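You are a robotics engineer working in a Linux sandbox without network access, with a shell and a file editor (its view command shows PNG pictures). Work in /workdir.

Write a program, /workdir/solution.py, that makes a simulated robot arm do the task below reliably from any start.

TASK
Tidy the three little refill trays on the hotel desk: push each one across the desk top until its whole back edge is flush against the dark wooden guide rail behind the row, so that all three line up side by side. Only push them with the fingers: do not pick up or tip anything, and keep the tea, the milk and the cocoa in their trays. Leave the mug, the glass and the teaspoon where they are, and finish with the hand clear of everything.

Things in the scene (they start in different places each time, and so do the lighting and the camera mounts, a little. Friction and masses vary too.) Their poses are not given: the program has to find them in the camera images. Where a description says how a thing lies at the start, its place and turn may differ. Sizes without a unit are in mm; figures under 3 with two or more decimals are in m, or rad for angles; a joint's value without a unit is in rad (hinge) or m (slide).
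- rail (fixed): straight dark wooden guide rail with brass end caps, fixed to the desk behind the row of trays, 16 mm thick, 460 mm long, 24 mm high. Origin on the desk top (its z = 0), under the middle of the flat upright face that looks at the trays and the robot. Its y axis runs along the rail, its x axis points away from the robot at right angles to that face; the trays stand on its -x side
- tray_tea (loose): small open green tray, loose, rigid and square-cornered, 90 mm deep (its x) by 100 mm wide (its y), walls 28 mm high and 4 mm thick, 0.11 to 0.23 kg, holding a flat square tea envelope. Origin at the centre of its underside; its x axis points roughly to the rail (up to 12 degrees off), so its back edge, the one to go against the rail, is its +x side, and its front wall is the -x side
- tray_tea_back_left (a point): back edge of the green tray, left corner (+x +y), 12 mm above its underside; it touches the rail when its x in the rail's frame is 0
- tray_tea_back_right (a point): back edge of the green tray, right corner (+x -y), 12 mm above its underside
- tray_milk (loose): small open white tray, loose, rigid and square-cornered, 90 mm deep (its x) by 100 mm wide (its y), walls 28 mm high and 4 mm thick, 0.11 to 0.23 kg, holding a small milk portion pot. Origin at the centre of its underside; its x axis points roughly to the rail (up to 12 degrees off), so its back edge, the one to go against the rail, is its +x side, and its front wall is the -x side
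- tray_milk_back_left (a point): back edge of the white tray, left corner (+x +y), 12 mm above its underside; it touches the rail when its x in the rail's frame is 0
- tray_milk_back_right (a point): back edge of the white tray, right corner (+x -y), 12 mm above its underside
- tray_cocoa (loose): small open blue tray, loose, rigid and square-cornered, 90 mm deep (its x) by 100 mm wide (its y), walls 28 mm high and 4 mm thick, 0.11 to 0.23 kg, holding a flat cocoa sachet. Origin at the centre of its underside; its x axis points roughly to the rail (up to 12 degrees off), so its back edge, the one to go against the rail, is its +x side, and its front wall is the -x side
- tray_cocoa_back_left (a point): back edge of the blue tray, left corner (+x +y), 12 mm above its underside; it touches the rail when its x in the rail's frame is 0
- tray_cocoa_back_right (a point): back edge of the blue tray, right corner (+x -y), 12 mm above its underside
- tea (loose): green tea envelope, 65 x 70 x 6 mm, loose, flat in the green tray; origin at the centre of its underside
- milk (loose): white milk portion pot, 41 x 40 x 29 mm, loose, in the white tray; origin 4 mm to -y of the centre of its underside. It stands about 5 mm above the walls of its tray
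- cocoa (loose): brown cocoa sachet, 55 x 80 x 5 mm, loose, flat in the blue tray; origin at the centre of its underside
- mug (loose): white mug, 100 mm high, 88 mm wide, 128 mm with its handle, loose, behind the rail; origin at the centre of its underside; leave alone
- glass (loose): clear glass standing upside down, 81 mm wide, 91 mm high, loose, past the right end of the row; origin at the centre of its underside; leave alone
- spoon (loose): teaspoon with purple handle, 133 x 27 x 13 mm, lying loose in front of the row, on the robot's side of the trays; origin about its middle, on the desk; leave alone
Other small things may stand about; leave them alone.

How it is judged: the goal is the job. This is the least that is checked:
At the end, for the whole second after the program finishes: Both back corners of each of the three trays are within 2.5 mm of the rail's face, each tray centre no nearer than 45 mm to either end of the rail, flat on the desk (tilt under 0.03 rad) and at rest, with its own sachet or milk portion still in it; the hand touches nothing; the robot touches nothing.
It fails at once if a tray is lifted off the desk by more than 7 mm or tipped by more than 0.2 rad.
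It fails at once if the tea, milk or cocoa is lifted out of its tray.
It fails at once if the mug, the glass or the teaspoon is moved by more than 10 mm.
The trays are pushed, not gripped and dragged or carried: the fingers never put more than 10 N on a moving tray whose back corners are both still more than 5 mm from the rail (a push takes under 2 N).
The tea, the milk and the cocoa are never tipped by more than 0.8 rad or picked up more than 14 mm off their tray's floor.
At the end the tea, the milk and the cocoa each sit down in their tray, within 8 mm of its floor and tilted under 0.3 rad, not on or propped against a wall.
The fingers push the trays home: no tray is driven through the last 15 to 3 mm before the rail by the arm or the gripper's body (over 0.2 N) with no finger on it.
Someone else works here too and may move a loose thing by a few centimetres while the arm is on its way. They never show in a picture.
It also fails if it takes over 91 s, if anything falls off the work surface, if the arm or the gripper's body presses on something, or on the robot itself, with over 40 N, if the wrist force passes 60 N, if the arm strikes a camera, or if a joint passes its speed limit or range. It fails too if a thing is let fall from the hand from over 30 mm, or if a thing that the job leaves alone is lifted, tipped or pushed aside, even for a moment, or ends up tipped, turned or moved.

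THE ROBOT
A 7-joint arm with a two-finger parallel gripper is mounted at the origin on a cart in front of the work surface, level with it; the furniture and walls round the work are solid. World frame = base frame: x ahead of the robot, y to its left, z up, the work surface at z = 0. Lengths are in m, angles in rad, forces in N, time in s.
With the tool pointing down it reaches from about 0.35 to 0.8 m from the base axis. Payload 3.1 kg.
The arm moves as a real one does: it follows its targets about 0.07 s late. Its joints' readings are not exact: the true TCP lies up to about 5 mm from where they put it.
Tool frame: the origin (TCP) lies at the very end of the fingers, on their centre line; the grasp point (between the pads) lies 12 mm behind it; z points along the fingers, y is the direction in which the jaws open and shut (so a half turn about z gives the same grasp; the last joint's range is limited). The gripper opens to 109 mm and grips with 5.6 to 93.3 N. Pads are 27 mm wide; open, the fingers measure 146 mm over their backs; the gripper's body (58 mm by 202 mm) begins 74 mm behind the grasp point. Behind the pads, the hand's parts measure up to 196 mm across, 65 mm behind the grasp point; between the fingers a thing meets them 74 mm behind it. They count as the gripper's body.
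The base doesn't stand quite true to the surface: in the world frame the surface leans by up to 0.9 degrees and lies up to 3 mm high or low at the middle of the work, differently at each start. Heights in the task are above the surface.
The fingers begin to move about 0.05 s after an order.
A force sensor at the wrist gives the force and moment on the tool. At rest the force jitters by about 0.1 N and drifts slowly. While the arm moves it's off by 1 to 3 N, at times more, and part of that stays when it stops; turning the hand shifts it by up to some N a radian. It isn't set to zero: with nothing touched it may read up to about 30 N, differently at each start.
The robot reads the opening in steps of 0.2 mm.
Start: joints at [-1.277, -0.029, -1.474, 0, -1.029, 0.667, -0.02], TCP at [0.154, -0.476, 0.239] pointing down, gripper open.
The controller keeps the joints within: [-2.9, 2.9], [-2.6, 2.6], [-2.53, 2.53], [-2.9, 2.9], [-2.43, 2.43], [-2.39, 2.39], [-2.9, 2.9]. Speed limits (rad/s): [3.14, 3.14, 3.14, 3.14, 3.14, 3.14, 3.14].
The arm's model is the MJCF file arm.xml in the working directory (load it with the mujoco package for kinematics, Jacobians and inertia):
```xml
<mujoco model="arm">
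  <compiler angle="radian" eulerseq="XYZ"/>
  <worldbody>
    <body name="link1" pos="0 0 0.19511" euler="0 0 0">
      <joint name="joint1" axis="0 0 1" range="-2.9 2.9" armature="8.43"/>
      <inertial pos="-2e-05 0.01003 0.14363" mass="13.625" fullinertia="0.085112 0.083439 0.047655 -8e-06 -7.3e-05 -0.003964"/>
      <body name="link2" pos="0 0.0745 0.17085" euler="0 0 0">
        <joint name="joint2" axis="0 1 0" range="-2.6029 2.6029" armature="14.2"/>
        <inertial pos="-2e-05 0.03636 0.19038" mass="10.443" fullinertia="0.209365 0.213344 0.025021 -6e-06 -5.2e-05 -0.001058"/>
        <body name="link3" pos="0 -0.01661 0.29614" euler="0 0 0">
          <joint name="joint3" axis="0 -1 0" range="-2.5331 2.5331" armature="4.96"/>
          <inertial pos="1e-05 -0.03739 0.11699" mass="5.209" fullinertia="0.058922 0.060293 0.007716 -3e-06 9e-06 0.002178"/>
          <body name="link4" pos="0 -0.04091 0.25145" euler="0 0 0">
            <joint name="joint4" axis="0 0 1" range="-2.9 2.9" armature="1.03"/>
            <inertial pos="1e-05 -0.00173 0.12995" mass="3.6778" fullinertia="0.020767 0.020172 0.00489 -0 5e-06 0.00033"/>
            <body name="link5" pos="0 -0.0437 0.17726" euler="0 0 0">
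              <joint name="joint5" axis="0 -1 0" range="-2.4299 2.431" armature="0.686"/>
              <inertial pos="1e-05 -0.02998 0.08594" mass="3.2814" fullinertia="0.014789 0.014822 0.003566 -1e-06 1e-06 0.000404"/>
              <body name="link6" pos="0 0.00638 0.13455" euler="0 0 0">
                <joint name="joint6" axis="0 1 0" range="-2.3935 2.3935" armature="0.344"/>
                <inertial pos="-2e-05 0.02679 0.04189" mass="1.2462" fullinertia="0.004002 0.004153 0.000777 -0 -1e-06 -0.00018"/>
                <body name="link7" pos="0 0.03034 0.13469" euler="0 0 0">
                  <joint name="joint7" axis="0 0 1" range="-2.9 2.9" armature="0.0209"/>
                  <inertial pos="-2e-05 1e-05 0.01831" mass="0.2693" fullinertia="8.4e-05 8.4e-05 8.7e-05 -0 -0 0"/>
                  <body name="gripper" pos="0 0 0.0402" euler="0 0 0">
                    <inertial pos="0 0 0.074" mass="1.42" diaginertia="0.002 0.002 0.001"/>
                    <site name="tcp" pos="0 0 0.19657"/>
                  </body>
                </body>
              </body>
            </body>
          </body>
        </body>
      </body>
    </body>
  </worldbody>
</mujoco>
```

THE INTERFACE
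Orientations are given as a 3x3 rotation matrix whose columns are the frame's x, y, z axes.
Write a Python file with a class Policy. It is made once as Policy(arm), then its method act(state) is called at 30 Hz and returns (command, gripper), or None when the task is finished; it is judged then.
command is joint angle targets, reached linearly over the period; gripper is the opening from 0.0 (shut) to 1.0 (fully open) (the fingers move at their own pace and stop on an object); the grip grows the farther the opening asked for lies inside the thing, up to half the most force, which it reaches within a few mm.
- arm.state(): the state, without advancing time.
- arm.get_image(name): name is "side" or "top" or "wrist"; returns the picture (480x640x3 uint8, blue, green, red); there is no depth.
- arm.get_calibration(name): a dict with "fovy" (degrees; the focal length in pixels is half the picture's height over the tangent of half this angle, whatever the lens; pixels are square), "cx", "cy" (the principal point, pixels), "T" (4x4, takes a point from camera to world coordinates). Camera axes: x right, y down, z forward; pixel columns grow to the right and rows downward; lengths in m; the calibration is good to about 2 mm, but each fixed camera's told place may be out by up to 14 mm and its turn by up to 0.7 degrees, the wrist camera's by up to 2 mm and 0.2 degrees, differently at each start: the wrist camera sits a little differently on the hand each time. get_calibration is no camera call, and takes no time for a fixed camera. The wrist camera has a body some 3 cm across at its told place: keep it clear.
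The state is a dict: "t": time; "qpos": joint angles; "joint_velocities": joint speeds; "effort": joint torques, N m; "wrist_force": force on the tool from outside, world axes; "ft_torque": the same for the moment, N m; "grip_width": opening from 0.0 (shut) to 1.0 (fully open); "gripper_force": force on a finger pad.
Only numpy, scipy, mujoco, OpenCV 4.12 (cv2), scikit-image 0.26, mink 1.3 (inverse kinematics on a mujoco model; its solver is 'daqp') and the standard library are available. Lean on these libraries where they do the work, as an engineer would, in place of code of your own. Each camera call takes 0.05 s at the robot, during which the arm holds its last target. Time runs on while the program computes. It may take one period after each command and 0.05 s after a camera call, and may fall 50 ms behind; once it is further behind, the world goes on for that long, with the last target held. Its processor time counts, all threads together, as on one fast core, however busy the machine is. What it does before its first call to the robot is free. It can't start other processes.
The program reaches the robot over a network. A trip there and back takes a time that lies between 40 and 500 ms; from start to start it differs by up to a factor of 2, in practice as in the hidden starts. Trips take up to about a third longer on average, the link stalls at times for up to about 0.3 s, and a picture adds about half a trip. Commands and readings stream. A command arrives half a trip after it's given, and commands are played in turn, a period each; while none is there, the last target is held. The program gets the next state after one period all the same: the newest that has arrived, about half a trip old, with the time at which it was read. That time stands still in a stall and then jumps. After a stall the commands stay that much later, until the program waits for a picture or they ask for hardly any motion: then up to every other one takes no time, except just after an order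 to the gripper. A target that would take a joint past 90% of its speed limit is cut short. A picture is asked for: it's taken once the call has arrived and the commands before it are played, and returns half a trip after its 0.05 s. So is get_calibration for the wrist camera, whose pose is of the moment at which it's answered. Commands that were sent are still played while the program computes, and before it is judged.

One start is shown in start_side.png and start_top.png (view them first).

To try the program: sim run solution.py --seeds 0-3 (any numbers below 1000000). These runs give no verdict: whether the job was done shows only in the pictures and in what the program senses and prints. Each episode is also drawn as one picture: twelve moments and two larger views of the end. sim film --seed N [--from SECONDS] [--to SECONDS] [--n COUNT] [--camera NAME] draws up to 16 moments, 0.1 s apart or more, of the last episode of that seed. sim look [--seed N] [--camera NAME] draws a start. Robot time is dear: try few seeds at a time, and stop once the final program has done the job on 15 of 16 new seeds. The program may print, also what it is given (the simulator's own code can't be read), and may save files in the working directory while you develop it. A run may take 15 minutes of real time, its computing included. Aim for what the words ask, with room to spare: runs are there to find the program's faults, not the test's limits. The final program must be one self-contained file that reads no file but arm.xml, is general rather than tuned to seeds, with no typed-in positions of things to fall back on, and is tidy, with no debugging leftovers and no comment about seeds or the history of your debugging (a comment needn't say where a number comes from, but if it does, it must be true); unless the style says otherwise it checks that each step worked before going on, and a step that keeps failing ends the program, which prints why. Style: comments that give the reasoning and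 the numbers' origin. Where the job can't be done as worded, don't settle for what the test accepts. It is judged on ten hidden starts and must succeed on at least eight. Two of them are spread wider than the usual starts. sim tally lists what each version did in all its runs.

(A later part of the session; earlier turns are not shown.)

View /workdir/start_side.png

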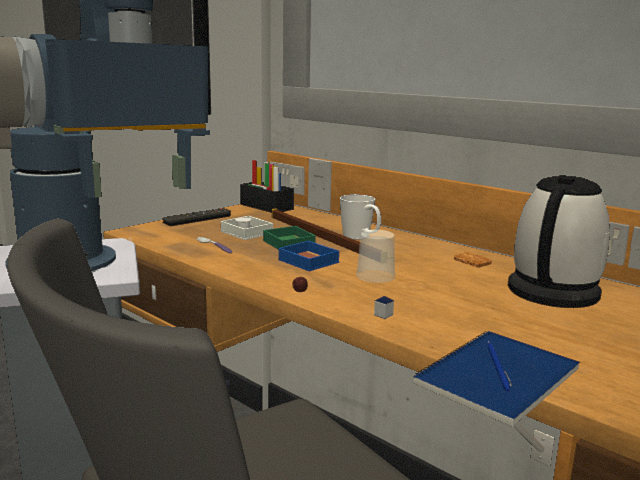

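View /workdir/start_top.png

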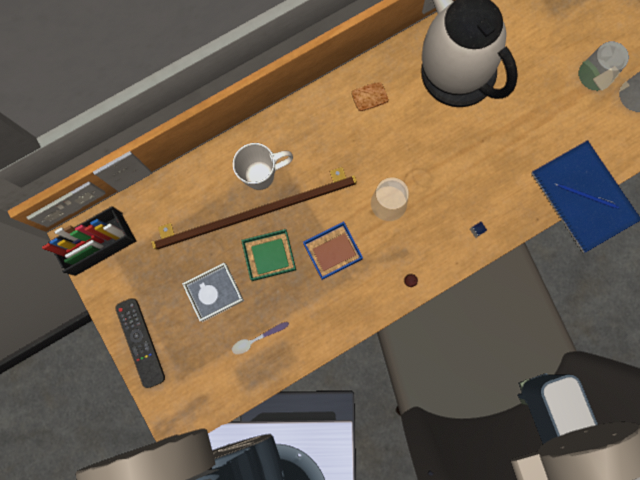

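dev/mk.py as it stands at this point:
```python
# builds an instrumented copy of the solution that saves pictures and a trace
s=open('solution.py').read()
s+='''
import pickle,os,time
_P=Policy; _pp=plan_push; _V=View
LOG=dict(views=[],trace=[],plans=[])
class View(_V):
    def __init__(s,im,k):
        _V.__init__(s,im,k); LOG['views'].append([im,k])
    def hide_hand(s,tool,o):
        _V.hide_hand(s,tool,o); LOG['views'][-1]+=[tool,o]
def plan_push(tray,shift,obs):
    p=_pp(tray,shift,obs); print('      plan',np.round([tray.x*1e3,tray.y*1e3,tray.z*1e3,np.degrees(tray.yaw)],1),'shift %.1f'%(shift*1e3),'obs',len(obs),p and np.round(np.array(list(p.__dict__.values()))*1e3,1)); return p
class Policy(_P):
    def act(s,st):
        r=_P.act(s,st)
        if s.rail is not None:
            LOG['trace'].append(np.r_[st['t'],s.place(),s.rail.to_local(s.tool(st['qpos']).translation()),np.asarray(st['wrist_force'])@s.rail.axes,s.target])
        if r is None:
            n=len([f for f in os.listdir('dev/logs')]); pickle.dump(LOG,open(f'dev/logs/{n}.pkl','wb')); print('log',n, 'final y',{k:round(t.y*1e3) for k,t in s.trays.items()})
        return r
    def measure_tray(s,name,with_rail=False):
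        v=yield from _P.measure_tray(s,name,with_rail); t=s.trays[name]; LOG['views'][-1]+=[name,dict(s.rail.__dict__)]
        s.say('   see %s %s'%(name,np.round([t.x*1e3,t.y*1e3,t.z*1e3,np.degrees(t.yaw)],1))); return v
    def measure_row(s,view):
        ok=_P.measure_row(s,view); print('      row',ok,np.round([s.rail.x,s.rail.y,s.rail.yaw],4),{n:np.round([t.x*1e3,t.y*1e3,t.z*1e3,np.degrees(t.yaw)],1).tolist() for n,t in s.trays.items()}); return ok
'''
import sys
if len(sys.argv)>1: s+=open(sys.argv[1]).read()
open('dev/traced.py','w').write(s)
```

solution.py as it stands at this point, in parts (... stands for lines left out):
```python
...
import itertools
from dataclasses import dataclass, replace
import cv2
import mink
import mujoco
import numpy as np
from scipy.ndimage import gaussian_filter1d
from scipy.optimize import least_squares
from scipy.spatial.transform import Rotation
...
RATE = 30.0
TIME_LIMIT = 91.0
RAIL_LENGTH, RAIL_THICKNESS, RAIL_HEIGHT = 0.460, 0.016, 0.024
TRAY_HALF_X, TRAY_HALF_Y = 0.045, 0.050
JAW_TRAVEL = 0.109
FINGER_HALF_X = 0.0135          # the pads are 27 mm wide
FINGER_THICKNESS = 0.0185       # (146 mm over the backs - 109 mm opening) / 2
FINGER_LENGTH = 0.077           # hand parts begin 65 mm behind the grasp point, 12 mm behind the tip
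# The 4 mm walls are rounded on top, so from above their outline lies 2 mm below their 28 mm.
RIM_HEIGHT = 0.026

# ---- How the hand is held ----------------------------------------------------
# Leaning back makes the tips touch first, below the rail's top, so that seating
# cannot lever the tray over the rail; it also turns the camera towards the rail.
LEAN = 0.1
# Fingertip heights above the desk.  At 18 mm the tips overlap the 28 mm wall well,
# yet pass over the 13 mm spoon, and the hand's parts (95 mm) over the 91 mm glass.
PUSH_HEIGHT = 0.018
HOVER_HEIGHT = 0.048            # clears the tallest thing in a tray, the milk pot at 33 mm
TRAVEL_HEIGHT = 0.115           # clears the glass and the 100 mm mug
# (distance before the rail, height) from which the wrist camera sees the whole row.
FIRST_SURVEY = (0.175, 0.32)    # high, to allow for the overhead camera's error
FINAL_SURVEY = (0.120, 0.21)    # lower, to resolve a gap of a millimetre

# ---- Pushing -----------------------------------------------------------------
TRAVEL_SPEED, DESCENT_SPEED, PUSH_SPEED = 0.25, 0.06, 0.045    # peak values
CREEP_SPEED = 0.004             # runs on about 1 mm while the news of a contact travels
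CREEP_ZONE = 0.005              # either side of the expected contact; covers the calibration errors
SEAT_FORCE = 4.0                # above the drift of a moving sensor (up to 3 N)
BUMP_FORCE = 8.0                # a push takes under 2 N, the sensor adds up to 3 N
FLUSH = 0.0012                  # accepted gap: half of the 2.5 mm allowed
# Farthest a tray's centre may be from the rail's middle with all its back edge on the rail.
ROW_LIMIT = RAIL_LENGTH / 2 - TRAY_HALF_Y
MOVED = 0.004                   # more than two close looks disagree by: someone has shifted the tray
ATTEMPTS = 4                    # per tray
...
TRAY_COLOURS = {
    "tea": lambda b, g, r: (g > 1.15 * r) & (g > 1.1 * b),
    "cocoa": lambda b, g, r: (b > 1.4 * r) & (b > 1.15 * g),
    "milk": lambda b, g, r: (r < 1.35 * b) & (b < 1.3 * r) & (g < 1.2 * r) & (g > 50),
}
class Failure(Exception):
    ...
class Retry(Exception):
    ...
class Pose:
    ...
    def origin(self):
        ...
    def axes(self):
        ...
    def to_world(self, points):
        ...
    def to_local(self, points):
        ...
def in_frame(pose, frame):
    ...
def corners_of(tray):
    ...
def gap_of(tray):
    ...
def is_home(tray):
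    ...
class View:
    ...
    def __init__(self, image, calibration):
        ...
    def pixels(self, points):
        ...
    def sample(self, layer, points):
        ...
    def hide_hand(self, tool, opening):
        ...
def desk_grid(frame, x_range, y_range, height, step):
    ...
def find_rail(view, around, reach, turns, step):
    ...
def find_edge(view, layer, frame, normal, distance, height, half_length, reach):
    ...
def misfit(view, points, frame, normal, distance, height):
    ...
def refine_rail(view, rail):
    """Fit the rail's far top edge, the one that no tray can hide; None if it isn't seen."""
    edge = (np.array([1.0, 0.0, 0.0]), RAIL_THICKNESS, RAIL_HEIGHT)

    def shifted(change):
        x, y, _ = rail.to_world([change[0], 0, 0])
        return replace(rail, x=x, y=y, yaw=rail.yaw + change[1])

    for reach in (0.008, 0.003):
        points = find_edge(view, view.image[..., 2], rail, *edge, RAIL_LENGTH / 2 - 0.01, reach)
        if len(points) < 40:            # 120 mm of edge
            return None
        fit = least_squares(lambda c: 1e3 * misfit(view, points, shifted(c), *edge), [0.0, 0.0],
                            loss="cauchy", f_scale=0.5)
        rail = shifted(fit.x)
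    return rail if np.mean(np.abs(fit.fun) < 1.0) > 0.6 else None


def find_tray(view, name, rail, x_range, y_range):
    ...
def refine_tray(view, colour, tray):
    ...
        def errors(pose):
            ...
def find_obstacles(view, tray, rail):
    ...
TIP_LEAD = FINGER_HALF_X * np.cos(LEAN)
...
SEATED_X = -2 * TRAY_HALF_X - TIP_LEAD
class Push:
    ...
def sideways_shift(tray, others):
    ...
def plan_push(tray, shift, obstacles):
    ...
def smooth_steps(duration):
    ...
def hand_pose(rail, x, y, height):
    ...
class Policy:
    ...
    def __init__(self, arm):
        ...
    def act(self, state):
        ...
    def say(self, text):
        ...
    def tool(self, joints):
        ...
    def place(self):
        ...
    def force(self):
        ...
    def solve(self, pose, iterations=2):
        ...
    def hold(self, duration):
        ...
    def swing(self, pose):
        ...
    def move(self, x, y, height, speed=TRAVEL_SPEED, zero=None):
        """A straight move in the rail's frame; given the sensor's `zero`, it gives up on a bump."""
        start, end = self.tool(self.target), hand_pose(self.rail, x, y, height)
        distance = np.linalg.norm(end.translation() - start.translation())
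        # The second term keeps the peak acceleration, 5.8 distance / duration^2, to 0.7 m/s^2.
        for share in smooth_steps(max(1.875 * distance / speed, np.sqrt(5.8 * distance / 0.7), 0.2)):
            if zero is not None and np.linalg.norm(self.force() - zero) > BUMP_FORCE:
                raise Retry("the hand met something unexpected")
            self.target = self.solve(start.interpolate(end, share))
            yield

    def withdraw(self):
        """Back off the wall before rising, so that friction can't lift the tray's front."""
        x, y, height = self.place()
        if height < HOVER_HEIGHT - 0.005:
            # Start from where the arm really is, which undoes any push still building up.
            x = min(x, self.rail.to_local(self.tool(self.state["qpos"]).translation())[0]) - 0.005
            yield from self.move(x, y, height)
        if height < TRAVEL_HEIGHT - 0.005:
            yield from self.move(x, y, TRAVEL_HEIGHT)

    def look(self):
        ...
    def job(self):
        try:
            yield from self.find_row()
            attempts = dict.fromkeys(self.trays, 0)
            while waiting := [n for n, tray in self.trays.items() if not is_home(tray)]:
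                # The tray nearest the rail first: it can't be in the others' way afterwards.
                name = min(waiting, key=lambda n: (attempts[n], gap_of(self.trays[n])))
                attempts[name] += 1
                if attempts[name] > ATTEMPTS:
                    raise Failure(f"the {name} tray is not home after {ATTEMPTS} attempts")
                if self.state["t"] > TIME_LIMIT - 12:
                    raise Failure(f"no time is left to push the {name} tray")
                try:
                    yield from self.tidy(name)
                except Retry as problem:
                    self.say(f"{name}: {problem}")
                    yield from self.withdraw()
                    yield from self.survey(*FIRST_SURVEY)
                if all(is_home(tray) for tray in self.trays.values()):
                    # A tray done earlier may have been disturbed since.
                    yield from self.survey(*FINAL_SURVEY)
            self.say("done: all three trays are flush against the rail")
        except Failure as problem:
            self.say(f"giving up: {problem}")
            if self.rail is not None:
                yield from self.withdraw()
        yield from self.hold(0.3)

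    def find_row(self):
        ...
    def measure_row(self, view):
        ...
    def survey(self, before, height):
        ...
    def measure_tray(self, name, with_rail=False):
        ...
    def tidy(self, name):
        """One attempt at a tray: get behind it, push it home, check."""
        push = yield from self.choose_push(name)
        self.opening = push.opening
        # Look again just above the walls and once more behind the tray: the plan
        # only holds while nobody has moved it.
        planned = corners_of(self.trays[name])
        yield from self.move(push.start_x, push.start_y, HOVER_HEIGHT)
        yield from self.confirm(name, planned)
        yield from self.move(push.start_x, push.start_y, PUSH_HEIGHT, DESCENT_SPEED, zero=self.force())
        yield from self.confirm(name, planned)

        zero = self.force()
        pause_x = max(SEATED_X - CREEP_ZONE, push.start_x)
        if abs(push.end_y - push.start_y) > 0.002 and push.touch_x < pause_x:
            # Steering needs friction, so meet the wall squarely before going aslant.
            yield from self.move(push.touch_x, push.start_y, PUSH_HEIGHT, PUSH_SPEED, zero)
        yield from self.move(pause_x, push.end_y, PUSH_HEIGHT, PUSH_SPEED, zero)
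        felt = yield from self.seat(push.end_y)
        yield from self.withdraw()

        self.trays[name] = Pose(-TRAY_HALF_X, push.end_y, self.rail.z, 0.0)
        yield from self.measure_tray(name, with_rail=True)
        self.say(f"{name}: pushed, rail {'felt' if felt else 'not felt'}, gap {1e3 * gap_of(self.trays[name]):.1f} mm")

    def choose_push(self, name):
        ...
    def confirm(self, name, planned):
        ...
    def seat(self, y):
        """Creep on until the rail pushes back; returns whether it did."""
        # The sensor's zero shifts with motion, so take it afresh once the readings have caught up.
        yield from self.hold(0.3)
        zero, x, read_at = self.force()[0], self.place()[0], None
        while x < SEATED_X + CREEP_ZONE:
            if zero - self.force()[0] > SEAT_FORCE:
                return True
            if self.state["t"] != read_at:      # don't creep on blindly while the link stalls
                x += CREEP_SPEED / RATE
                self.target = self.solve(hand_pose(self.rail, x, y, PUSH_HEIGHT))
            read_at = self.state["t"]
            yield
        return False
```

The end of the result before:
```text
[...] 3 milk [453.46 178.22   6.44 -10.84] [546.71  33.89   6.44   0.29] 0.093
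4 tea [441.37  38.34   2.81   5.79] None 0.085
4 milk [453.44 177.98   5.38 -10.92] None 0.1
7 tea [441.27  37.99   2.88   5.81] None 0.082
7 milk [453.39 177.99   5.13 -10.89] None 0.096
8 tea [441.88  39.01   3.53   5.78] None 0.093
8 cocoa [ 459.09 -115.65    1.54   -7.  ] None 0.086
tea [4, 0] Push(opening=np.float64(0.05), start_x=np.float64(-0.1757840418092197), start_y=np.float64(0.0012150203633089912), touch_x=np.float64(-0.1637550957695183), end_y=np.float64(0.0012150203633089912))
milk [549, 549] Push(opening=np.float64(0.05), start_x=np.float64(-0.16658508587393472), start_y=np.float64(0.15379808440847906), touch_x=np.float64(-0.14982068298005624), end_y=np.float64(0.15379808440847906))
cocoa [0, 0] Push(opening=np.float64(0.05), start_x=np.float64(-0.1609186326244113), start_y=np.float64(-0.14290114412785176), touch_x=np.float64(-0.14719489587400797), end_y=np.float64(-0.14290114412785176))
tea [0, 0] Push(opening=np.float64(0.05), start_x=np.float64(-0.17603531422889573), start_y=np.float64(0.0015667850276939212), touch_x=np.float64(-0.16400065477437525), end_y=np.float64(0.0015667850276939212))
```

```bash
cd /workdir; sim run dev/traced.py --seeds 0
```

```text
seed 0: ran (45.48 s, 0.37 s of it while the program computed)
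  peaks (forces smoothed over 0.04 s; joint_speed as a share of its limit): {'wrist_N': 10.22, 'joint_speed': 0.41}
  printed:
      3.0 s  gaps to the rail: tea 67.4 mm, cocoa 53.2 mm, milk 58.4 mm
          row True [0.5493 0.0339 0.0059] {'tea': [-107.4, 6.0, 0.8, 5.5], 'cocoa': [-91.6, -149.0, -0.8, -7.2], 'milk': [-92.9, 145.3, 6.9, -11.2]}
      5.7 s     see cocoa [ -90.8 -148.9    1.    -7.3]
          plan [ -90.8 -148.9    1.    -7.3] shift 0.0 obs 0 [  50.  -162.4 -143.2 -148.8 -143.2]
      7.2 s     see cocoa [ -90.4 -149.5    2.6   -7.3]
      8.7 s     see cocoa [ -91.  -149.2    1.9   -7.2]
     15.7 s     see cocoa [-4.410e+01 -1.432e+02  1.200e+00  1.000e-01]
     15.7 s  cocoa: pushed, rail not felt, gap -0.8 mm
     18.7 s     see milk [-94.9 144.9   4.8 -11.3]
          plan [-94.9 144.9   4.8 -11.3] shift 0.0 obs 505 [  50.  -169.1  153.7 -152.4  153.7]
     20.2 s     see milk [-94.3 144.9   5.5 -11.3]
     21.8 s     see milk [-94.8 144.3   4.8 -11.2]
     29.1 s     see milk [-43.7 154.3   5.9   0.2]
     29.1 s  milk: pushed, rail felt, gap -1.1 mm
     31.3 s     see tea [-105.9    5.2    1.8    5.4]
          plan [-105.9    5.2    1.8    5.4] shift 0.0 obs 0 [  50.  -176.2    1.  -164.1    1. ]
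     32.8 s     see tea [-105.8    5.     3.4    5.4]
     34.5 s     see tea [-105.9    4.9    3.2    5.5]
     42.0 s     see tea [-44.1   0.9   2.3   0.1]
     42.0 s  tea: pushed, rail not felt, gap -0.8 mm
     43.6 s  gaps to the rail: tea -0.7 mm, cocoa -0.9 mm, milk -1.4 mm
          row True [0.5485 0.0339 0.0061] {'tea': [-44.2, 1.2, 1.9, 0.1], 'cocoa': [-44.0, -143.3, 0.5, 0.1], 'milk': [-43.4, 154.0, 7.6, 0.2]}
     43.6 s  done: all three trays are flush against the rail
    log 0 final y {'tea': 1, 'cocoa': -143, 'milk': 154}
seed 0 drawn, picture: /workdir/pics/film_3_0.png
1 run
```

```bash
cd /workdir; cat > dev/tr.py <<'E'
import pickle,sys,numpy as np
np.set_printoptions(precision=2,suppress=True,linewidth=150)
L=pickle.load(open(f'dev/logs/{sys.argv[1]}.pkl','rb')); T=np.array(L['trace'])
low=T[:,3]<0.03
idx=np.where(low)[0]; segs=np.split(idx,np.where(np.diff(idx)>1)[0]+1)
for s in segs:
    z=T[s[12],7:10]; print('---')
    for i in s[::4]:
        r=T[i]
        if r[1]>-.112 or i%3==0: print('%.2f'%r[0],r[1:4]*1e3,r[4:7]*1e3,r[7:10]-z)
E
python dev/tr.py 0; python -c "
import pickle,cv2,numpy as np
L=pickle.load(open('dev/logs/0.pkl','rb'));v=[x[0] for x in L['views']]
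cv2.imwrite('pics/m.png',np.vstack([np.hstack([v[1],v[2],v[4]]),np.hstack([v[5],v[9],v[-1]])]))"
```

View /workdir/pics/m.png

View /workdir/pics/film_3_0.png

```text
---
7.86 [-162.41 -143.16   18.74] [-162.47 -143.33   31.51] [0.98 0.38 1.09]
8.81 [-162.37 -143.16   18.7 ] [-162.38 -143.14   18.62] [0.25 0.24 0.33]
9.18 [-159.01 -143.16   18.65] [-162.34 -143.15   18.64] [0.13 0.17 0.53]
9.59 [-146.87 -143.16   18.5 ] [-156.79 -143.04   18.56] [0.63 0.12 0.69]
9.99 [-129.5  -143.16   18.28] [-143.22 -142.94   18.33] [-0.87  0.83  0.15]
10.39 [-114.87 -143.16   18.09] [-125.83 -143.03   18.05] [-0.17  0.71  0.21]
10.54 [-111.79 -143.16   18.05] [-120.03 -143.07   17.99] [0.37 0.05 0.99]
10.65 [-109.78 -143.15   18.03] [-116.47 -143.09   17.96] [ 0.34 -0.13  1.33]
10.80 [-108.74 -143.15   18.01] [-112.6  -143.11   17.94] [-0.63 -0.15  0.87]
10.93 [-108.43 -143.15   18.01] [-110.29 -143.12   17.94] [-0.01  0.06  0.27]
11.07 [-108.41 -143.15   18.01] [-108.96 -143.13   17.95] [-0.29  0.43  0.1 ]
11.20 [-108.41 -143.15   18.01] [-108.53 -143.13   17.97] [-0.27  0.41  0.03]
11.31 [-108.26 -143.15   18.01] [-108.5  -143.14   17.98] [-0.39  0.27 -0.22]
11.47 [-107.73 -143.15   18.01] [-108.5  -143.14   17.97] [-0.26  0.26 -0.19]
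11.58 [-107.2  -143.15   18.01] [-108.5  -143.13   17.99] [-0.34  0.22 -0.28]
11.74 [-106.66 -143.15   18.01] [-107.57 -143.19   18.09] [ 0.25 -0.17 -0.22]
11.88 [-106.13 -143.15   18.01] [-107.18 -143.13   18.05] [-0.24 -0.04  0.11]
11.98 [-105.6  -143.15   18.01] [-106.75 -143.16   18.04] [0.3  0.32 0.46]
12.13 [-105.06 -143.15   18.01] [-106.17 -143.19   18.03] [-0.01  0.25  0.23]
12.28 [-104.53 -143.15   18.01] [-105.64 -143.18   18.02] [-0.25  0.46  0.44]
12.40 [-104.   -143.15   18.01] [-105.14 -143.16   18.01] [-0.61  0.59  0.71]
12.53 [-103.46 -143.15   18.01] [-104.69 -143.14   18.  ] [-0.16  0.86  0.86]
12.65 [-102.93 -143.15   18.01] [-104.2  -143.13   18.  ] [0.01 0.57 0.8 ]
12.81 [-102.4  -143.15   18.01] [-103.57 -143.12   18.  ] [0.23 1.12 0.72]
12.93 [-101.87 -143.15   18.01] [-103.11 -143.17   17.99] [-0.16  0.45  0.75]
13.07 [-101.33 -143.15   18.01] [-102.52 -143.17   18.  ] [0.32 0.37 0.64]
13.20 [-100.8  -143.15   18.01] [-102.02 -143.16   17.99] [-0.01  0.4   1.02]
13.34 [-100.27 -143.15   18.01] [-101.45 -143.14   17.99] [-0.34  0.24  0.83]
13.45 [ -99.73 -143.15   18.01] [-101.01 -143.12   18.  ] [-0.7   0.58  1.1 ]
13.61 [ -99.2  -143.15   18.01] [-100.81 -143.14   17.95] [-1.39  0.3   1.82]
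13.74 [ -98.8  -143.15   18.01] [-100.74 -143.14   17.89] [-2.66 -0.38  3.09]
13.86 [ -98.5  -143.16   18.02] [-100.69 -143.14   17.86] [-4.52 -0.86  4.63]
13.99 [-103.66 -143.16   18.02] [-100.64 -143.11   17.78] [-6.12 -1.26  6.47]
14.12 [-105.65 -143.16   18.07] [-100.61 -143.11   17.74] [-6.58 -1.02  6.89]
14.26 [-105.65 -143.16   22.6 ] [-100.98 -143.12   17.87] [ 1.14  0.46 -0.22]
---
20.93 [-169.06  153.67   18.69] [-169.07  154.03   32.52] [-0.2  -0.29 -0.78]
21.84 [-169.03  153.68   18.68] [-168.94  153.76   18.68] [1.08 0.6  0.38]
22.15 [-166.22  153.67   18.65] [-168.93  153.66   18.66] [0.45 0.58 0.08]
22.63 [-155.52  153.67   18.53] [-166.45  153.78   18.75] [ 0.16 -0.08  0.2 ]
23.04 [-138.73  153.67   18.34] [-156.52  153.23   18.36] [-0.46 -0.46  0.86]
23.44 [-121.94  153.66   18.16] [-139.68  153.53   18.2 ] [-0.23  0.57  0.61]
23.81 [-111.24  153.66   18.04] [-123.97  153.66   18.04] [0.69 0.43 0.6 ]
23.98 [-109.54  153.66   18.02] [-118.13  153.64   17.99] [ 0.21 -0.3   0.42]
24.06 [-108.68  153.66   18.01] [-115.71  153.63   17.97] [-0.06  0.3  -0.08]
24.06 [-108.43  153.66   18.01] [-115.71  153.63   17.97] [-0.06  0.3  -0.08]
24.37 [-108.42  153.66   18.01] [-109.89  153.64   17.96] [0.04 0.13 1.05]
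24.50 [-108.42  153.66   18.01] [-109.34  153.62   17.95] [-0.43 -0.19  0.83]
24.62 [-108.27  153.66   18.01] [-108.59  153.63   17.98] [0.33 0.61 0.45]
24.77 [-107.74  153.66   18.01] [-108.43  153.64   17.98] [-0.11  0.1   0.41]
24.90 [-107.21  153.66   18.01] [-108.42  153.67   18.  ] [-0.02  0.15  0.4 ]
25.02 [-106.67  153.66   18.01] [-107.92  153.67   18.01] [0.01 0.26 0.19]
25.16 [-106.14  153.66   18.01] [-107.31  153.63   17.99] [ 0.09 -0.03  0.34]
25.29 [-105.61  153.66   18.01] [-106.81  153.68   17.99] [0.11 0.11 0.52]
25.43 [-105.07  153.66   18.01] [-106.29  153.69   17.99] [ 0.1   0.23 -0.18]
25.57 [-104.54  153.66   18.01] [-105.7   153.67   17.99] [ 0.23 -0.07 -0.08]
25.70 [-104.01  153.66   18.01] [-105.16  153.65   17.99] [-0.09 -0.03  0.64]
25.78 [-103.61  153.66   18.01] [-104.82  153.64   17.99] [0.21 0.47 0.61]
25.93 [-103.47  153.66   18.01] [-104.21  153.62   17.99] [ 0.2  -0.07  0.54]
26.09 [-102.94  153.66   18.01] [-103.92  153.65   18.  ] [ 0.29 -0.17  0.67]
26.23 [-102.41  153.66   18.01] [-103.75  153.68   18.  ] [-0.01  0.08  0.72]
26.36 [-101.87  153.66   18.01] [-103.39  153.69   18.  ] [ 0.   -0.19  0.44]
26.50 [-101.34  153.66   18.01] [-102.76  153.68   18.  ] [-0.2   0.07  0.62]
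26.64 [-100.81  153.66   18.01] [-102.22  153.64   18.  ] [-0.22  0.    0.22]
26.77 [-100.27  153.66   18.01] [-102.13  153.55   17.96] [-1.43  0.01  1.37]
26.88 [-99.74 153.66  18.01] [-102.08  153.52   17.93] [-2.76 -0.09  2.94]
26.92 [-99.61 153.66  18.01] [-102.06  153.5    17.93] [-2.98 -0.06  3.31]
27.17 [-100.36  153.67   18.02] [-101.95  153.36   17.85] [-6.14  0.28  6.67]
27.29 [-106.18  153.67   18.02] [-101.95  153.35   17.79] [-5.87  0.39  6.49]
27.43 [-106.93  153.67   18.38] [-101.93  153.34   17.79] [-6.59  0.53  7.65]
27.55 [-106.93  153.67   25.44] [-102.02  153.34   17.8 ] [-3.04  0.84  3.79]
---
33.43 [-176.18    0.98   22.5 ] [-175.33    1.05   38.94] [-0.64 -0.57  0.86]
33.83 [-176.19    0.97   18.01] [-176.74    1.03   18.82] [ 0.31 -0.49 -0.3 ]
34.87 [-175.24    0.98   18.17] [-176.17    1.06   18.15] [-0.38 -0.28  0.17]
35.25 [-168.5     0.98   18.16] [-174.42    1.11   17.97] [-0.94 -0.78  0.44]
35.66 [-154.65    0.98   18.12] [-165.74    0.98   18.06] [-0.46 -0.1  -0.1 ]
36.04 [-137.08    0.98   18.08] [-151.39    0.82   17.97] [-0.67 -0.18  0.55]
36.43 [-121.09    0.97   18.04] [-134.02    0.7    17.92] [-1.23 -0.41 -0.02]
36.86 [-111.22    0.97   18.02] [-118.11    0.93   17.9 ] [-1.16 -0.69  0.41]
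36.98 [-109.61    0.97   18.01] [-114.77    0.95   17.91] [-0.3  -0.1   0.31]
37.12 [-108.75    0.97   18.01] [-111.88    0.96   17.92] [-0.88 -0.7   0.53]
37.26 [-108.44    0.97   18.01] [-110.06    0.96   17.93] [-0.71 -0.78  0.55]
37.40 [-108.41    0.97   18.01] [-108.96    0.97   17.95] [-0.48 -0.66 -0.07]
37.53 [-108.41    0.97   18.01] [-108.55    0.97   17.96] [-0.55 -0.75 -0.23]
37.64 [-108.41    0.97   18.01] [-108.49    0.97   17.98] [-0.53 -0.81 -0.39]
37.79 [-107.86    0.97   18.01] [-108.49    0.97   17.99] [-0.66 -0.73 -0.25]
37.92 [-107.33    0.97   18.01] [-108.46    0.98   18.01] [-0.6  -1.   -0.34]
38.05 [-106.79    0.97   18.01] [-107.9     1.01   18.06] [-0.95 -0.74 -0.44]
38.18 [-106.26    0.97   18.01] [-107.41    1.     18.04] [-0.83 -0.67  0.01]
38.33 [-105.73    0.97   18.01] [-106.82    0.94   18.02] [-0.17 -0.6  -0.08]
38.43 [-105.33    0.97   18.01] [-106.43    0.94   18.02] [-0.44 -0.99  0.37]
38.59 [-104.79    0.97   18.01] [-105.8     0.94   18.01] [-0.53 -0.66  0.1 ]
38.71 [-104.26    0.97   18.01] [-105.33    0.95   18.01] [-0.55 -0.15  0.03]
38.87 [-103.73    0.97   18.01] [-104.88    0.95   18.01] [-0.86 -0.26  0.09]
39.00 [-103.19    0.97   18.01] [-104.31    0.95   18.  ] [-0.89 -0.22  0.22]
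39.12 [-102.66    0.97   18.01] [-103.81    0.94   18.  ] [-1.08  0.25  0.08]
39.26 [-102.13    0.97   18.01] [-103.29    1.02   18.  ] [-0.91 -0.02 -0.04]
39.38 [-101.59    0.97   18.01] [-102.82    1.02   18.  ] [-1.04  0.13  0.4 ]
39.53 [-101.06    0.97   18.01] [-102.18    1.02   18.  ] [-0.96 -0.11  0.1 ]
39.65 [-100.53    0.97   18.01] [-101.72    1.02   18.  ] [-0.98  0.08  0.33]
39.78 [-99.99   0.97  18.01] [-101.19    1.01   17.99] [-1.11 -0.34  0.33]
39.91 [-99.46   0.97  18.01] [-100.69    1.01   17.99] [-0.86 -0.22  0.76]
40.07 [-98.93   0.97  18.01] [-100.05    1.01   17.99] [-1.09 -0.12 -0.13]
40.20 [-98.39   0.97  18.01] [-99.9    0.99  17.94] [-1.5  -0.07  0.84]
40.32 [-102.48    0.98   18.02] [-99.83   0.95  17.89] [-2.68 -0.56  1.74]
40.43 [-104.85    0.98   18.07] [-99.77   0.93  17.83] [-3.94 -0.48  3.37]
40.59 [-104.85    0.98   22.6 ] [-99.88   0.88  17.85] [-0.48 -0.1  -0.09]
```

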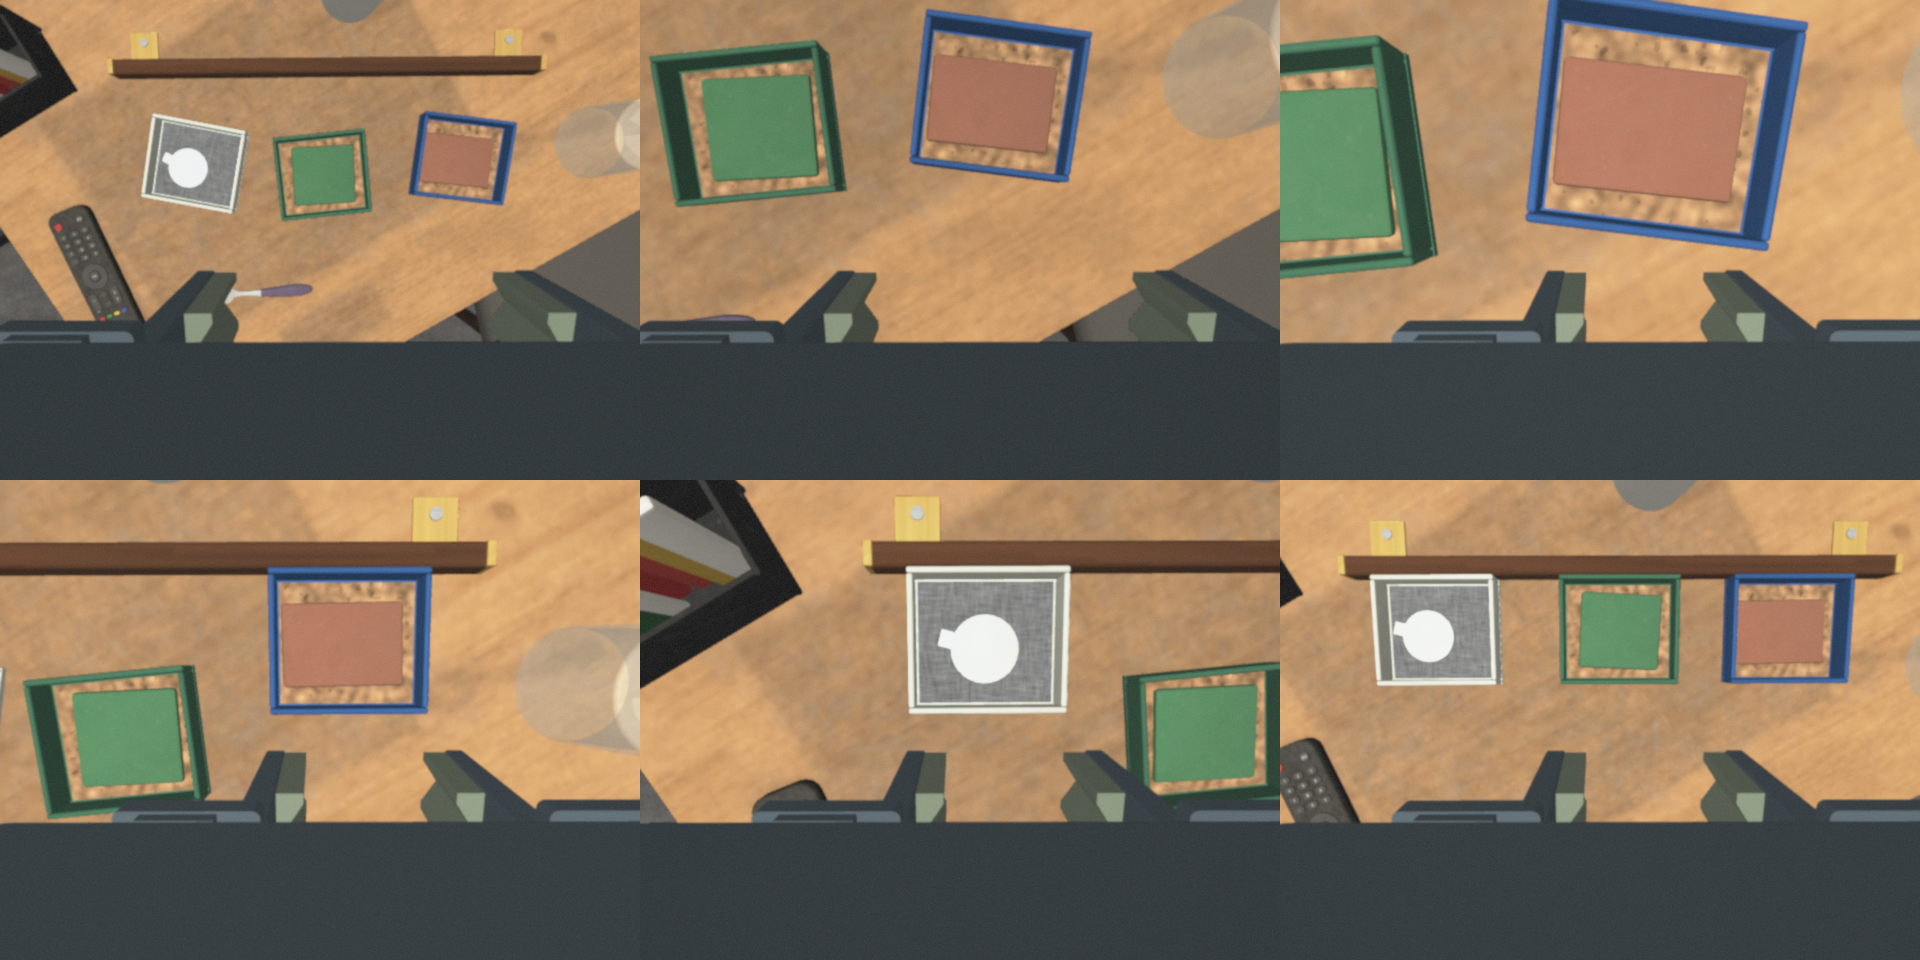

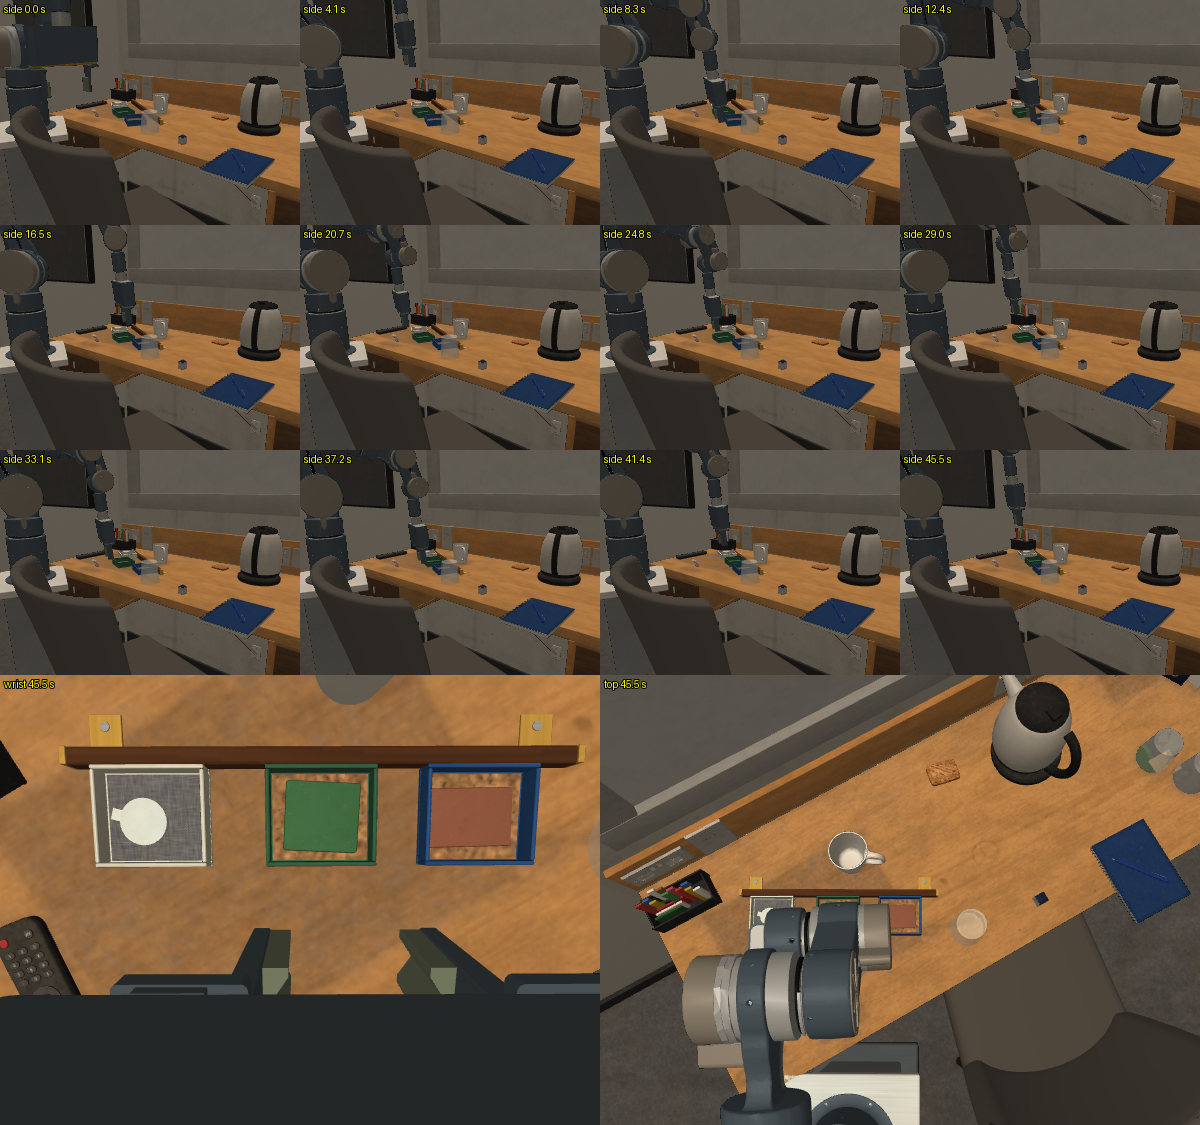

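```bash
cd /workdir; cat > dev/bias.py <<'E'
import sys; sys.path.insert(0,'.')
from solution import *
import pickle
L=pickle.load(open(f'dev/logs/{sys.argv[1]}.pkl','rb'))
for i in (5,9,13):
    im,k,tool,o,name,r=L['views'][i]; v=View(im,k); v.hide_hand(tool,o); rail=Pose(**r)
    tr=find_tray(v,name,rail,(-.1,0),(-.25,.25)); l=in_frame(tr,rail)
    e=(np.array([-1.,0,0]),0.,0.); p=find_edge(v,v.image[...,2],rail,*e,.22,.003); m=misfit(v,p,rail,*e)*1e3; y=rail.to_local(p)[:,1]
    near=(abs(y-l.y)>.056)&(abs(y-l.y)<.09)
    print(name,'gap',round(gap_of(l)*1e3,2),'rail foot before assumed face by',np.median(m[near]).round(2), 'view angle',np.degrees(np.arctan2(-rail.to_local(v.eye)[0],rail.to_local(v.eye)[2])).round(1))
    g=desk_grid(rail,(-.008,.022),(l.y-.03,l.y+.03),.024,.0005); print('  over tray',v.sample(v.image[...,2],g).mean(1).round().astype(int).tolist())
    g=desk_grid(rail,(-.014,.022),(l.y+.06,l.y+.07),.024,.0005); print('  beside',v.sample(v.image[...,2],g).mean(1).round().astype(int).tolist())
E
python dev/bias.py 0
```

```text
cocoa gap -0.8 rail foot before assumed face by -1.6 view angle 11.0
  over tray [158, 116, 81, 56, 43, 38, 38, 38, 38, 39, 43, 49, 57, 64, 68, 69, 68, 68, 71, 80, 90, 96, 100, 102, 104, 104, 103, 103, 101, 100, 99, 99, 99, 100, 102, 103, 105, 107, 108, 110, 110, 110, 110, 110, 108, 106, 105, 122, 159, 192, 209, 213, 214, 214, 214, 214, 214, 214, 215, 215]
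  beside [188, 188, 187, 187, 187, 187, 188, 189, 189, 191, 191, 192, 194, 195, 195, 196, 195, 195, 193, 189, 173, 141, 98, 66, 61, 59, 59, 59, 63, 70, 81, 88, 93, 96, 98, 101, 102, 102, 101, 101, 100, 99, 98, 98, 98, 99, 100, 101, 103, 105, 107, 107, 108, 108, 108, 108, 106, 104, 104, 115, 141, 170, 190, 197, 198, 199, 199, 198, 198, 198, 198, 197]
milk gap -1.13 rail foot before assumed face by -1.8 view angle 11.1
  over tray [187, 215, 220, 195, 147, 125, 121, 121, 121, 123, 134, 164, 201, 223, 234, 237, 236, 229, 203, 152, 115, 101, 101, 104, 106, 107, 107, 106, 106, 106, 106, 106, 107, 108, 109, 110, 111, 112, 113, 114, 114, 114, 113, 113, 111, 107, 105, 116, 139, 163, 177, 181, 181, 181, 181, 181, 181, 180, 180, 180]
  beside [187, 186, 185, 183, 181, 179, 178, 178, 178, 178, 178, 178, 179, 180, 180, 181, 182, 182, 183, 181, 171, 145, 99, 70, 60, 58, 58, 58, 62, 71, 81, 89, 96, 101, 105, 109, 110, 111, 110, 109, 109, 108, 108, 108, 108, 109, 110, 111, 113, 115, 115, 116, 115, 115, 115, 115, 112, 108, 111, 133, 166, 196, 213, 216, 217, 216, 216, 215, 215, 215, 214, 214]
tea gap -0.84 rail foot before assumed face by -1.6 view angle 11.1
  over tray [155, 118, 85, 63, 51, 46, 45, 45, 46, 47, 52, 61, 71, 79, 84, 85, 84, 83, 84, 89, 95, 99, 102, 105, 107, 107, 107, 107, 107, 106, 106, 106, 106, 105, 105, 105, 104, 104, 105, 105, 105, 106, 107, 106, 105, 102, 104, 119, 153, 183, 194, 197, 197, 196, 196, 196, 196, 196, 196, 195]
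  beside [190, 190, 190, 191, 191, 192, 191, 192, 192, 192, 192, 192, 192, 193, 193, 193, 192, 192, 191, 186, 169, 137, 99, 70, 60, 61, 62, 62, 65, 72, 80, 88, 92, 97, 102, 106, 109, 110, 110, 111, 112, 112, 113, 113, 114, 114, 114, 114, 113, 113, 113, 113, 113, 113, 112, 111, 110, 106, 105, 117, 145, 171, 186, 190, 191, 191, 192, 192, 192, 192, 192, 192]
```

```bash
cd /workdir; python - <<'E'
s=open('solution.py').read()
def rep(a,b):
    global s
    assert s.count(a)>=1,a
    s=s.replace(a,b)
def between(a,b,new):
    global s
    i=s.index(a); j=s.index(b,i); s=s[:i]+new+s[j:]
rep('''# The 4 mm walls are rounded on top, so from above their outline lies 2 mm below their 28 mm.
RIM_HEIGHT = 0.026
''','''
# ---- Outlines as the wrist camera sees them ----------------------------------
# The 4 mm walls are rounded on top, so from above their outline lies 2 mm below their 28 mm.
RIM_HEIGHT = 0.026
# The rail's edges are rounded too: measured with trays pressed against its face,
# its far outline falls 0.9 mm short of its thickness.
RAIL_OUTLINE = RAIL_THICKNESS - 0.0009
''')
rep("0.0, 0.0]), RAIL_THICKNESS, RAIL_HEIGHT)","0.0, 0.0]), RAIL_OUTLINE, RAIL_HEIGHT)")
between("CREEP_SPEED =","SEAT_FORCE",'''# The arm yields about 3 N a millimetre (measured), and at this speed it runs on
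# about 1 mm while the news of a contact travels.
CREEP_SPEED = 0.004
CREEP_ZONE = 0.005              # before the expected contact; covers the calibration errors
OVERRUN = 0.008                 # past it: the same errors, and the travel that builds up the force
''')
rep("while x < SEATED_X + CREEP_ZONE","while x < SEATED_X + OVERRUN")
rep('''                raise Retry("the hand met something unexpected")
''','''                yield from self.recoil((end.translation() - start.translation()) @ self.rail.axes)
                raise Retry("the hand met something unexpected")
''')
between("    def withdraw","    def look",'''    def recoil(self, direction):
        """End a contact: go 5 mm back along `direction` from where the arm really is."""
        actual = self.rail.to_local(self.tool(self.state["qpos"]).translation())
        yield from self.move(*(actual - 0.005 * np.asarray(direction) / np.linalg.norm(direction)))

    def rise(self):
        x, y, height = self.place()
        if height < TRAVEL_HEIGHT - 0.005:
            yield from self.move(x, y, TRAVEL_HEIGHT)

''')
rep('''        felt = yield from self.seat(push.end_y)
''','''        felt = yield from self.seat(push.end_y)
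        # Let go of the wall before rising, or friction would lift the tray's front.
        yield from self.recoil([1.0, 0.0, 0.0])
''')
rep("self.withdraw()","self.rise()")
open('solution.py','w').write(s)
E
python dev/mk.py; sed -i 's/^import pickle,os,time/import pickle,os,time; np.set_printoptions(suppress=True)/; s/n=len(\[f for f in os.listdir(.dev\/logs.)\])/n="%d_%d"%(s.rail.x*1e3,s.rail.y*1e3)/' dev/mk.py; python dev/mk.py; sim run dev/traced.py --seeds 29;  sim run dev/traced.py --seeds 11
```

```text
seed 29: ran (49.58 s, 0.44 s of it while the program computed)
  peaks (forces smoothed over 0.04 s; joint_speed as a share of its limit): {'wrist_N': 11.07, 'joint_speed': 0.43}
  printed:
      2.8 s  gaps to the rail: tea 43.7 mm, cocoa 96.0 mm, milk 84.8 mm
          row True [ 0.6132 -0.0945  0.1014] {'tea': [-86.1, -132.5, -0.6, -2.9], 'cocoa': [-134.2, -1.1, -1.4, -7.4], 'milk': [-127.6, 134.8, 1.1, 2.5]}
      5.7 s     see tea [ -87.3 -131.2    1.3   -2.9]
          plan [ -87.3 -131.2    1.3   -2.9] shift 0.0 obs 1552 [  50.  -152.9 -128.9 -145.7 -128.9]
      7.5 s     see tea [ -87.5 -131.3    2.3   -2.9]
      9.4 s     see tea [ -87.8 -131.1    2.3   -2.9]
     15.7 s     see tea [ -44.9 -128.7    1.5    0. ]
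     15.7 s  tea: pushed, rail felt, gap -0.0 mm
     18.8 s     see milk [-128.   135.5   -1.5    2.6]
          plan [-128.   135.5   -1.5    2.6] shift 0.0 obs 763 [  50.  -196.4  133.4 -186.4  133.4]
     20.6 s     see milk [-127.2  135.1   -0.6    2.6]
     22.5 s     see milk [-128.   135.3   -1.3    2.5]
     31.1 s     see milk [-44.9 133.6  -1.7  -0.3]
     31.1 s  milk: pushed, rail felt, gap 0.1 mm
     33.4 s     see cocoa [-133.6   -0.5   -1.1   -7.3]
          plan [-133.6   -0.5   -1.1   -7.3] shift 0.0 obs 146 [  50.  -205.2    5.2 -191.6    5.2]
     35.1 s     see cocoa [-132.8   -1.5    1.4   -7.3]
     36.9 s     see cocoa [-133.3   -1.3    0.9   -7.4]
     45.8 s     see cocoa [-44.9   5.   -0.2  -0. ]
     45.8 s  cocoa: pushed, rail felt, gap -0.0 mm
     47.6 s  gaps to the rail: tea -0.0 mm, cocoa 0.1 mm, milk 0.2 mm
          row True [ 0.6124 -0.0946  0.1007] {'tea': [-44.9, -128.8, 1.6, -0.0], 'cocoa': [-45.1, 5.4, -0.4, -0.0], 'milk': [-45.1, 133.8, -0.7, -0.2]}
     47.6 s  done: all three trays are flush against the rail
    log 612_-94 final y {'tea': -129, 'cocoa': 5, 'milk': 134}
seed 29 drawn, picture: /workdir/pics/film_4_29.png
1 run
seed 11: ran (49.78 s, 0.4 s of it while the program computed)
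  peaks (forces smoothed over 0.04 s; joint_speed as a share of its limit): {'wrist_N': 10.81, 'joint_speed': 0.41}
  printed:
      3.0 s  gaps to the rail: tea 65.2 mm, cocoa 48.6 mm, milk 81.6 mm
          row True [ 0.6458 -0.0724  0.0135] {'tea': [-102.3, -141.4, -8.3, -8.6], 'cocoa': [-87.6, 5.5, -7.8, 6.5], 'milk': [-126.5, 149.9, -4.1, 0.2]}
      5.7 s     see cocoa [-88.7   6.7  -6.3   6.5]
          plan [-88.7   6.7  -6.3   6.5] shift 0.0 obs 170 [  50.  -159.8    1.6 -146.8    1.6]
      7.4 s     see cocoa [-88.1   6.6  -4.5   6.5]
      9.3 s     see cocoa [-88.3   6.6  -4.6   6.5]
     16.4 s     see cocoa [-44.6   1.4  -5.   -0.1]
     16.4 s  cocoa: pushed, rail felt, gap -0.3 mm
     18.7 s     see tea [-100.4 -139.    -5.2   -8.5]
          plan [-100.4 -139.    -5.2   -8.5] shift 0.0 obs 112 [  50.  -172.8 -132.3 -158.3 -132.3]
     20.4 s     see tea [-100.6 -139.    -3.6   -8.6]
     22.2 s     see tea [-101.  -138.7   -4.1   -8.6]
     30.0 s     see tea [ -44.8 -132.4   -4.2   -0. ]
     30.0 s  tea: pushed, rail felt, gap -0.2 mm
     33.2 s     see milk [-128.4  151.5   -5.1    0.2]
          plan [-128.4  151.5   -5.1    0.2] shift 0.0 obs 102 [  50.  -195.   151.3 -186.8  151.3]
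     35.1 s     see milk [-128.4  151.1   -4.9    0.2]
     36.9 s     see milk [-128.6  151.2   -5.2    0.2]
     45.5 s     see milk [-44.3 151.2  -4.1  -0.1]
     45.5 s  milk: pushed, rail felt, gap -0.6 mm
     47.8 s  gaps to the rail: tea -0.3 mm, cocoa -0.4 mm, milk -1.0 mm
          row True [ 0.6452 -0.0724  0.013 ] {'tea': [-44.6, -132.9, -4.4, -0.1], 'cocoa': [-44.6, 1.3, -4.4, -0.1], 'milk': [-44.0, 150.4, -2.7, 0.0]}
     47.8 s  done: all three trays are flush against the rail
    log 645_-72 final y {'tea': -133, 'cocoa': 1, 'milk': 150}
seed 11 drawn, picture: /workdir/pics/film_5_11.png
1 run
```

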